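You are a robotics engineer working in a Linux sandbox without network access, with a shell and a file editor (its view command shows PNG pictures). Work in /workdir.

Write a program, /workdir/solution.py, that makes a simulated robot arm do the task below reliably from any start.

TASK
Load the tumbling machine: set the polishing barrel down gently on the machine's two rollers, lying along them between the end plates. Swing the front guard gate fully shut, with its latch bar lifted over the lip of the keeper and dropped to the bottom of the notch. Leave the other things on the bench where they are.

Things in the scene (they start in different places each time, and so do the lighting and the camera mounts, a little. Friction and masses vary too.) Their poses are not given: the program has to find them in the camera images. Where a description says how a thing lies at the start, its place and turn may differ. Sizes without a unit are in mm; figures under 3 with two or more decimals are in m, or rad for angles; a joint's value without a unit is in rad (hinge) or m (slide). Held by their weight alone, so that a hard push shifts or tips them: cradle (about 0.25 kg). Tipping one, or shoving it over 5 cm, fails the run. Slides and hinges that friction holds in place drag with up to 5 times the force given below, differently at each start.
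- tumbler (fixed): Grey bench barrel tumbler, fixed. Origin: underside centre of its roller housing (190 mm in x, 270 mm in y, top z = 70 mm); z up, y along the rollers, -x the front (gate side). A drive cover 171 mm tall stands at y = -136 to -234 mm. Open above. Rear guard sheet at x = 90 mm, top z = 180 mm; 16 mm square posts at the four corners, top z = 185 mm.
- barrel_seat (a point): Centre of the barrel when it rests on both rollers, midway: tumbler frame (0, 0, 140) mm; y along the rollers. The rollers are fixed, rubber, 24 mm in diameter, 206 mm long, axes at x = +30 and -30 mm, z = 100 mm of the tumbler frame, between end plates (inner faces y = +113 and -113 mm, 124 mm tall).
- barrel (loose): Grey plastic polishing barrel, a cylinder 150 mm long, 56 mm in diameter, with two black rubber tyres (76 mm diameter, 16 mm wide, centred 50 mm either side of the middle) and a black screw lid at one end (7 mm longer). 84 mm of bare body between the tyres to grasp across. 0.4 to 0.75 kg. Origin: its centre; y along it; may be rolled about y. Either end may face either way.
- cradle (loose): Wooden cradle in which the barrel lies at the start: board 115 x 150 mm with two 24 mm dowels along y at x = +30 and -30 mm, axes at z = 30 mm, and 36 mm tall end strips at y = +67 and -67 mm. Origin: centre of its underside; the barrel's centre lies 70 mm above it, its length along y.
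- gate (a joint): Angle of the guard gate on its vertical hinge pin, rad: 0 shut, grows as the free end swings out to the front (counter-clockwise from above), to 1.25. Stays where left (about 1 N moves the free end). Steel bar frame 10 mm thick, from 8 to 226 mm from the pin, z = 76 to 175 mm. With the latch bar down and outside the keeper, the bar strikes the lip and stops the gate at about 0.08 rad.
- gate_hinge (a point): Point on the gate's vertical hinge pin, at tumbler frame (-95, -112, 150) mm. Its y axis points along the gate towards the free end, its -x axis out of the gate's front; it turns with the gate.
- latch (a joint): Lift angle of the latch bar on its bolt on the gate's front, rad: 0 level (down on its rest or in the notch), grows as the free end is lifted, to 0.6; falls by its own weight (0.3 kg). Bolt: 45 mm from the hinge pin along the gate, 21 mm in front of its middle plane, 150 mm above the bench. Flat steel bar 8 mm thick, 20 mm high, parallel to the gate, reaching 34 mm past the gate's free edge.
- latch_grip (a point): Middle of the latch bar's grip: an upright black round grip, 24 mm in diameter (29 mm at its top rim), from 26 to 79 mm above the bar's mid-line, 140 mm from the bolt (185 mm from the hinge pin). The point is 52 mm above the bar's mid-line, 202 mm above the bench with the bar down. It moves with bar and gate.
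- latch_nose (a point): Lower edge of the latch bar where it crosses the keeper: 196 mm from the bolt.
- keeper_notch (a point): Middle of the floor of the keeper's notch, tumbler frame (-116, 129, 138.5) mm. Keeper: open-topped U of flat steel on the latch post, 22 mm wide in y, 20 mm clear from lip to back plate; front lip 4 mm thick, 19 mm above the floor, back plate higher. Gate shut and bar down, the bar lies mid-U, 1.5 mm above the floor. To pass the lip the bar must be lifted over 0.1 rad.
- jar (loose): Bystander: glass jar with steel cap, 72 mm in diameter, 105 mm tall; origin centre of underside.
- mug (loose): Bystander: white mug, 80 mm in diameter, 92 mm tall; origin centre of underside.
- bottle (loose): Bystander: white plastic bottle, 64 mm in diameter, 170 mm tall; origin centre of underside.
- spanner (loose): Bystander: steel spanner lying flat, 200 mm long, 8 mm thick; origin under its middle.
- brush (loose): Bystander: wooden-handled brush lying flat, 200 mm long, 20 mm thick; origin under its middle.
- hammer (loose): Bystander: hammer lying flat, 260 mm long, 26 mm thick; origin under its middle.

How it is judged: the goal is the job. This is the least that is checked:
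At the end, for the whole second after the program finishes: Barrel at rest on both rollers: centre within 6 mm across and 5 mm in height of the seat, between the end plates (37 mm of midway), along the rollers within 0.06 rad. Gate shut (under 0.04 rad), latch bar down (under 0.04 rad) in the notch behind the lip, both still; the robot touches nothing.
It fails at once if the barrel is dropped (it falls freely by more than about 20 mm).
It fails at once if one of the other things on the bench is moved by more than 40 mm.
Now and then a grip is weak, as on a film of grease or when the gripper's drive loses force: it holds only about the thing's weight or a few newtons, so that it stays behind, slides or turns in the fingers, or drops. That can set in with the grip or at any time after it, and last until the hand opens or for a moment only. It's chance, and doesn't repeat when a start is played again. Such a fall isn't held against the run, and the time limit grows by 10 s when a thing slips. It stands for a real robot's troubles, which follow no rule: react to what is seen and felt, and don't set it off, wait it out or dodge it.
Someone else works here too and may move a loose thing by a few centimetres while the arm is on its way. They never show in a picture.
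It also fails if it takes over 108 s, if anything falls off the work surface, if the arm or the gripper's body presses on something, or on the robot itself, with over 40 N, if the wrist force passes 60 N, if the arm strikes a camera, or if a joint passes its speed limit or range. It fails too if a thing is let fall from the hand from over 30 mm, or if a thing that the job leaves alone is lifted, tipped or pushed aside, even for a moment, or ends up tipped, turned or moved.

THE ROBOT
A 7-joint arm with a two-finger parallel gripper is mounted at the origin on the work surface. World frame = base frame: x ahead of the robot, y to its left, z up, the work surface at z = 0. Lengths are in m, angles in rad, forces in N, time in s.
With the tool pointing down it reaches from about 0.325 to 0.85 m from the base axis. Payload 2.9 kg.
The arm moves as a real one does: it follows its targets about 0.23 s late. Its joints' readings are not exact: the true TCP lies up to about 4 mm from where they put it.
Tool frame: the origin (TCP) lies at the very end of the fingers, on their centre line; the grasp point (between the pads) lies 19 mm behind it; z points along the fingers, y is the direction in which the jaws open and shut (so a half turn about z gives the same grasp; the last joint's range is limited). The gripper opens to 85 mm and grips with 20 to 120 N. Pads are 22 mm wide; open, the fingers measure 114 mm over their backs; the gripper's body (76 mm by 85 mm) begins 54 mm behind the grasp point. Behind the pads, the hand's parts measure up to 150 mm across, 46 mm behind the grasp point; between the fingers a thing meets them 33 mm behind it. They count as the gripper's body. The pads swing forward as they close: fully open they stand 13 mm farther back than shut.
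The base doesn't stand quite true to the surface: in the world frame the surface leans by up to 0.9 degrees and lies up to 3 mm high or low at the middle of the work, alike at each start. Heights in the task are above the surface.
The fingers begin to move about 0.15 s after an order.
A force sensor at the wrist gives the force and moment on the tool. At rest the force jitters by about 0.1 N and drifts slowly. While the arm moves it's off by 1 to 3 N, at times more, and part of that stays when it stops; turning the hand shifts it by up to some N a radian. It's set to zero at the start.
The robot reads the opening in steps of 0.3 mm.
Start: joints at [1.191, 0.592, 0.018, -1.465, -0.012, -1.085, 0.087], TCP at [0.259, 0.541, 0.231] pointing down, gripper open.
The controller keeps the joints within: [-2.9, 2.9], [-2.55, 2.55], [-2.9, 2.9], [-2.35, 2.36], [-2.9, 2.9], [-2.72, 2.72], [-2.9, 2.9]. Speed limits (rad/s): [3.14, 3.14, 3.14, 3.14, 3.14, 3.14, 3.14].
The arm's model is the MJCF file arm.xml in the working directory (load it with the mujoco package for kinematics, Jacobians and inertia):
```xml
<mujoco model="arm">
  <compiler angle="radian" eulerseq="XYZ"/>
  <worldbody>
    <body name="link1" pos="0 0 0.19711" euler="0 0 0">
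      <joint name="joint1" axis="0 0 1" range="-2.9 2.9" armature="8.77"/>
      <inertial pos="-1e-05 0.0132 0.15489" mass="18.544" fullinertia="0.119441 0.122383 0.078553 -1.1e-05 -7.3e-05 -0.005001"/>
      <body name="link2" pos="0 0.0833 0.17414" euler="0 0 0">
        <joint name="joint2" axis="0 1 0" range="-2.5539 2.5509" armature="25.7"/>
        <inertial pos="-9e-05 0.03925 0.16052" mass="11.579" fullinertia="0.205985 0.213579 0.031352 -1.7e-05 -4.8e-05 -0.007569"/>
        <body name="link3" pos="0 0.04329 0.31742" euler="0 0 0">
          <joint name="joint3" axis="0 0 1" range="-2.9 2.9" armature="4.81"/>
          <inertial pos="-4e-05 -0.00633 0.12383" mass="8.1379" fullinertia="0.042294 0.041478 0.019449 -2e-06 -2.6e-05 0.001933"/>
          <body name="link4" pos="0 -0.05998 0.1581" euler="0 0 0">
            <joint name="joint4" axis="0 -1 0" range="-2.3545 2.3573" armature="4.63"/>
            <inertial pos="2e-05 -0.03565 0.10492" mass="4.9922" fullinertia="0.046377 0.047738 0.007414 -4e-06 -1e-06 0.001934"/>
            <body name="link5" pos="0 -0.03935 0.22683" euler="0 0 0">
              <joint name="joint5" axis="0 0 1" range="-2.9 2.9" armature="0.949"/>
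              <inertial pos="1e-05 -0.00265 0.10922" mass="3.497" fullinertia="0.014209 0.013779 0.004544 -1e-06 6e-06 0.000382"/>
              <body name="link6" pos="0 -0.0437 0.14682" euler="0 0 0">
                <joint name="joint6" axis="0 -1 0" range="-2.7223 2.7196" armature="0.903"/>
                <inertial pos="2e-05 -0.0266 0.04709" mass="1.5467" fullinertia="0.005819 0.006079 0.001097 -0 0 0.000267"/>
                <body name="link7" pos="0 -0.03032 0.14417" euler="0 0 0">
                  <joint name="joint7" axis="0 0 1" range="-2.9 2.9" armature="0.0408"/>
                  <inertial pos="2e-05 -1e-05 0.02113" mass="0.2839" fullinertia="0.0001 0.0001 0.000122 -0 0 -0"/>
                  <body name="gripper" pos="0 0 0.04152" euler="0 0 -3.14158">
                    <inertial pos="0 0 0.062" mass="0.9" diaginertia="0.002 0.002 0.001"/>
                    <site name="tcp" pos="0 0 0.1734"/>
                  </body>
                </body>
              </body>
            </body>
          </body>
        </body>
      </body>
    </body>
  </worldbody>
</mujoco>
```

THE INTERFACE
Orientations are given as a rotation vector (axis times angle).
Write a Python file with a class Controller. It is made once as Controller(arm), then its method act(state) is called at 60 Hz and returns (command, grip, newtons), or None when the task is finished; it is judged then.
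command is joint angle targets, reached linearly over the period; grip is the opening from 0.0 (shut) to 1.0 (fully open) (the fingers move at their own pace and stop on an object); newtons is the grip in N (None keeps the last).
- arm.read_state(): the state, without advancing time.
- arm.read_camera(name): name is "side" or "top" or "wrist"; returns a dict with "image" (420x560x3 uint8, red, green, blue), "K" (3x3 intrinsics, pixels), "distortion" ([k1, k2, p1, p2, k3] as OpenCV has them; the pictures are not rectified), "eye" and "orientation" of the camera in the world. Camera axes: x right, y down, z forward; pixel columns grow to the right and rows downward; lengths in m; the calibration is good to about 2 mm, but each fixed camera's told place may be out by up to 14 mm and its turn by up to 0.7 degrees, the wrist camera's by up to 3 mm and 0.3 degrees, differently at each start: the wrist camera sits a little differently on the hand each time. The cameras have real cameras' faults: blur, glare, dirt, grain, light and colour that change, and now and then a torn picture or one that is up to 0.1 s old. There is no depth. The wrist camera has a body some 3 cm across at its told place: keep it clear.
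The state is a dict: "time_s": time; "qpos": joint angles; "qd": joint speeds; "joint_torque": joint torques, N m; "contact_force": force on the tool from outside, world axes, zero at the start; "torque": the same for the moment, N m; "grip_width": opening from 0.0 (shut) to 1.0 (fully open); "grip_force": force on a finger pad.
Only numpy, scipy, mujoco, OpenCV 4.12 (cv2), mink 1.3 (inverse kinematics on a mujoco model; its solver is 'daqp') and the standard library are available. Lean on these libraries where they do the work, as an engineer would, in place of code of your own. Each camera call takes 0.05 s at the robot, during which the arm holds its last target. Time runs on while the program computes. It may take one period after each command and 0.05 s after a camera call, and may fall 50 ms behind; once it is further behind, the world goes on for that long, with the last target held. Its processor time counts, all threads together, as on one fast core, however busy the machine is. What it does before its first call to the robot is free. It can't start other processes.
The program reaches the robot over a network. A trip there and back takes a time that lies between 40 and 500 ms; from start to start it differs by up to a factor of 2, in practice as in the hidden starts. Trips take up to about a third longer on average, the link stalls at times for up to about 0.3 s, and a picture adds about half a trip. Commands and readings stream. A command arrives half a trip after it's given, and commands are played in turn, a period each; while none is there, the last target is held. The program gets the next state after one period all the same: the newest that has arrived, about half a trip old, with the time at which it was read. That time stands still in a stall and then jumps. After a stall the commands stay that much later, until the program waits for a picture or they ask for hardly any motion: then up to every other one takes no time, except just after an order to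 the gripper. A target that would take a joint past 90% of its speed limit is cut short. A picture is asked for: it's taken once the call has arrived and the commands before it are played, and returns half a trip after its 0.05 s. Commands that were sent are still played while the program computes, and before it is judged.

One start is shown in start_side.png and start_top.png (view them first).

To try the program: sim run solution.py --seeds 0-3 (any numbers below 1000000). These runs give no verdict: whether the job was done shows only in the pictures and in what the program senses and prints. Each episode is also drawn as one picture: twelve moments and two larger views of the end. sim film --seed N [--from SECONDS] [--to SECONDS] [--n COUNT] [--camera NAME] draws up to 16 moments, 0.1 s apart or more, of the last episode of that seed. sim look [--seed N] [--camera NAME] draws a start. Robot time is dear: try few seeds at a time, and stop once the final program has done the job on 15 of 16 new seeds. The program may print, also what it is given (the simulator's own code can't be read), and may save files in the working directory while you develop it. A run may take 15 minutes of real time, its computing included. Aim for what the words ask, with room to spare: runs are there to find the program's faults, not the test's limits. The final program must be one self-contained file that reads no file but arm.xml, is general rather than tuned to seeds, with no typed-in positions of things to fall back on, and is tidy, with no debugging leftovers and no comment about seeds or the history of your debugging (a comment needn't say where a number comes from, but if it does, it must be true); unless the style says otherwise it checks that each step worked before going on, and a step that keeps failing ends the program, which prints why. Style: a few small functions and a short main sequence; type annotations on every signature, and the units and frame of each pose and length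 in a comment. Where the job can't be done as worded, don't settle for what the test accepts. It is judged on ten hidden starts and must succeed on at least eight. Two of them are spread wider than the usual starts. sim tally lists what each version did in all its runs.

View /workdir/start_side.png

View /workdir/start_top.png

```bash
cd /workdir; ls -la; sim --help; nproc; python -V
```

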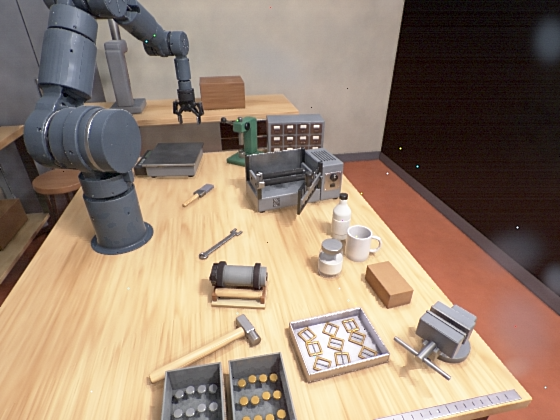

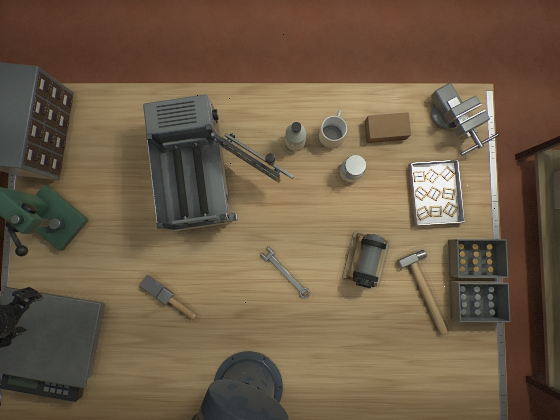

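```text
total 660
drwxr-xr-x  3 agent agent   4096 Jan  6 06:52 .
drwxr-xr-x 23 root  root    4096 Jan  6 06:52 ..
-rw-r--r--  1 agent agent   2439 Jan  1  1970 arm.xml
drwxr-xr-x  2 agent agent   4096 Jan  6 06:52 pics
-rw-r--r--  1 agent agent 348373 Jan  1  1970 start_side.png
-rw-r--r--  1 agent agent 305433 Jan  1  1970 start_top.png
usage: sim [-h] {run,look,film,tally} ...

positional arguments:
  {run,look,film,tally}

options:
  -h, --help            show this help message and exit
4
Python 3.13.15
```

```bash
cd /workdir; for c in run look film tally; do sim $c --help; done; ls pics; python -c "import matplotlib; print(1)"; pip list 2>/dev/null
```

```bash
cd /workdir; for s in 0 1 2 3 4 5; do sim look --seed $s; done; ls pics
```

```text
usage: sim run [-h] [--seeds SEEDS] [--film] program

positional arguments:
  program

options:
  -h, --help     show this help message and exit
  --seeds SEEDS
  --film
usage: sim look [-h] [--seed SEED] [--camera CAMERA]

options:
  -h, --help       show this help message and exit
  --seed SEED
  --camera CAMERA
usage: sim film [-h] [--seed SEED] [--from START] [--to STOP] [--n N]
                [--camera CAMERA]

options:
  -h, --help       show this help message and exit
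  --seed SEED
  --from START
  --to STOP
  --n N
  --camera CAMERA
usage: sim tally [-h] [program]

positional arguments:
  program

options:
  -h, --help  show this help message and exit
Traceback (most recent call last):
  File "<string>", line 1, in <module>
    import matplotlib; print(1)
    ^^^^^^^^^^^^^^^^^
ModuleNotFoundError: No module named 'matplotlib'
```

```text
picture: /workdir/pics/look_1.png
picture: /workdir/pics/look_2.png
picture: /workdir/pics/look_3.png
picture: /workdir/pics/look_4.png
picture: /workdir/pics/look_5.png
picture: /workdir/pics/look_6.png
look_1.png
look_2.png
look_3.png
look_4.png
look_5.png
look_6.png
```

View /workdir/pics/look_1.png

View /workdir/pics/look_2.png

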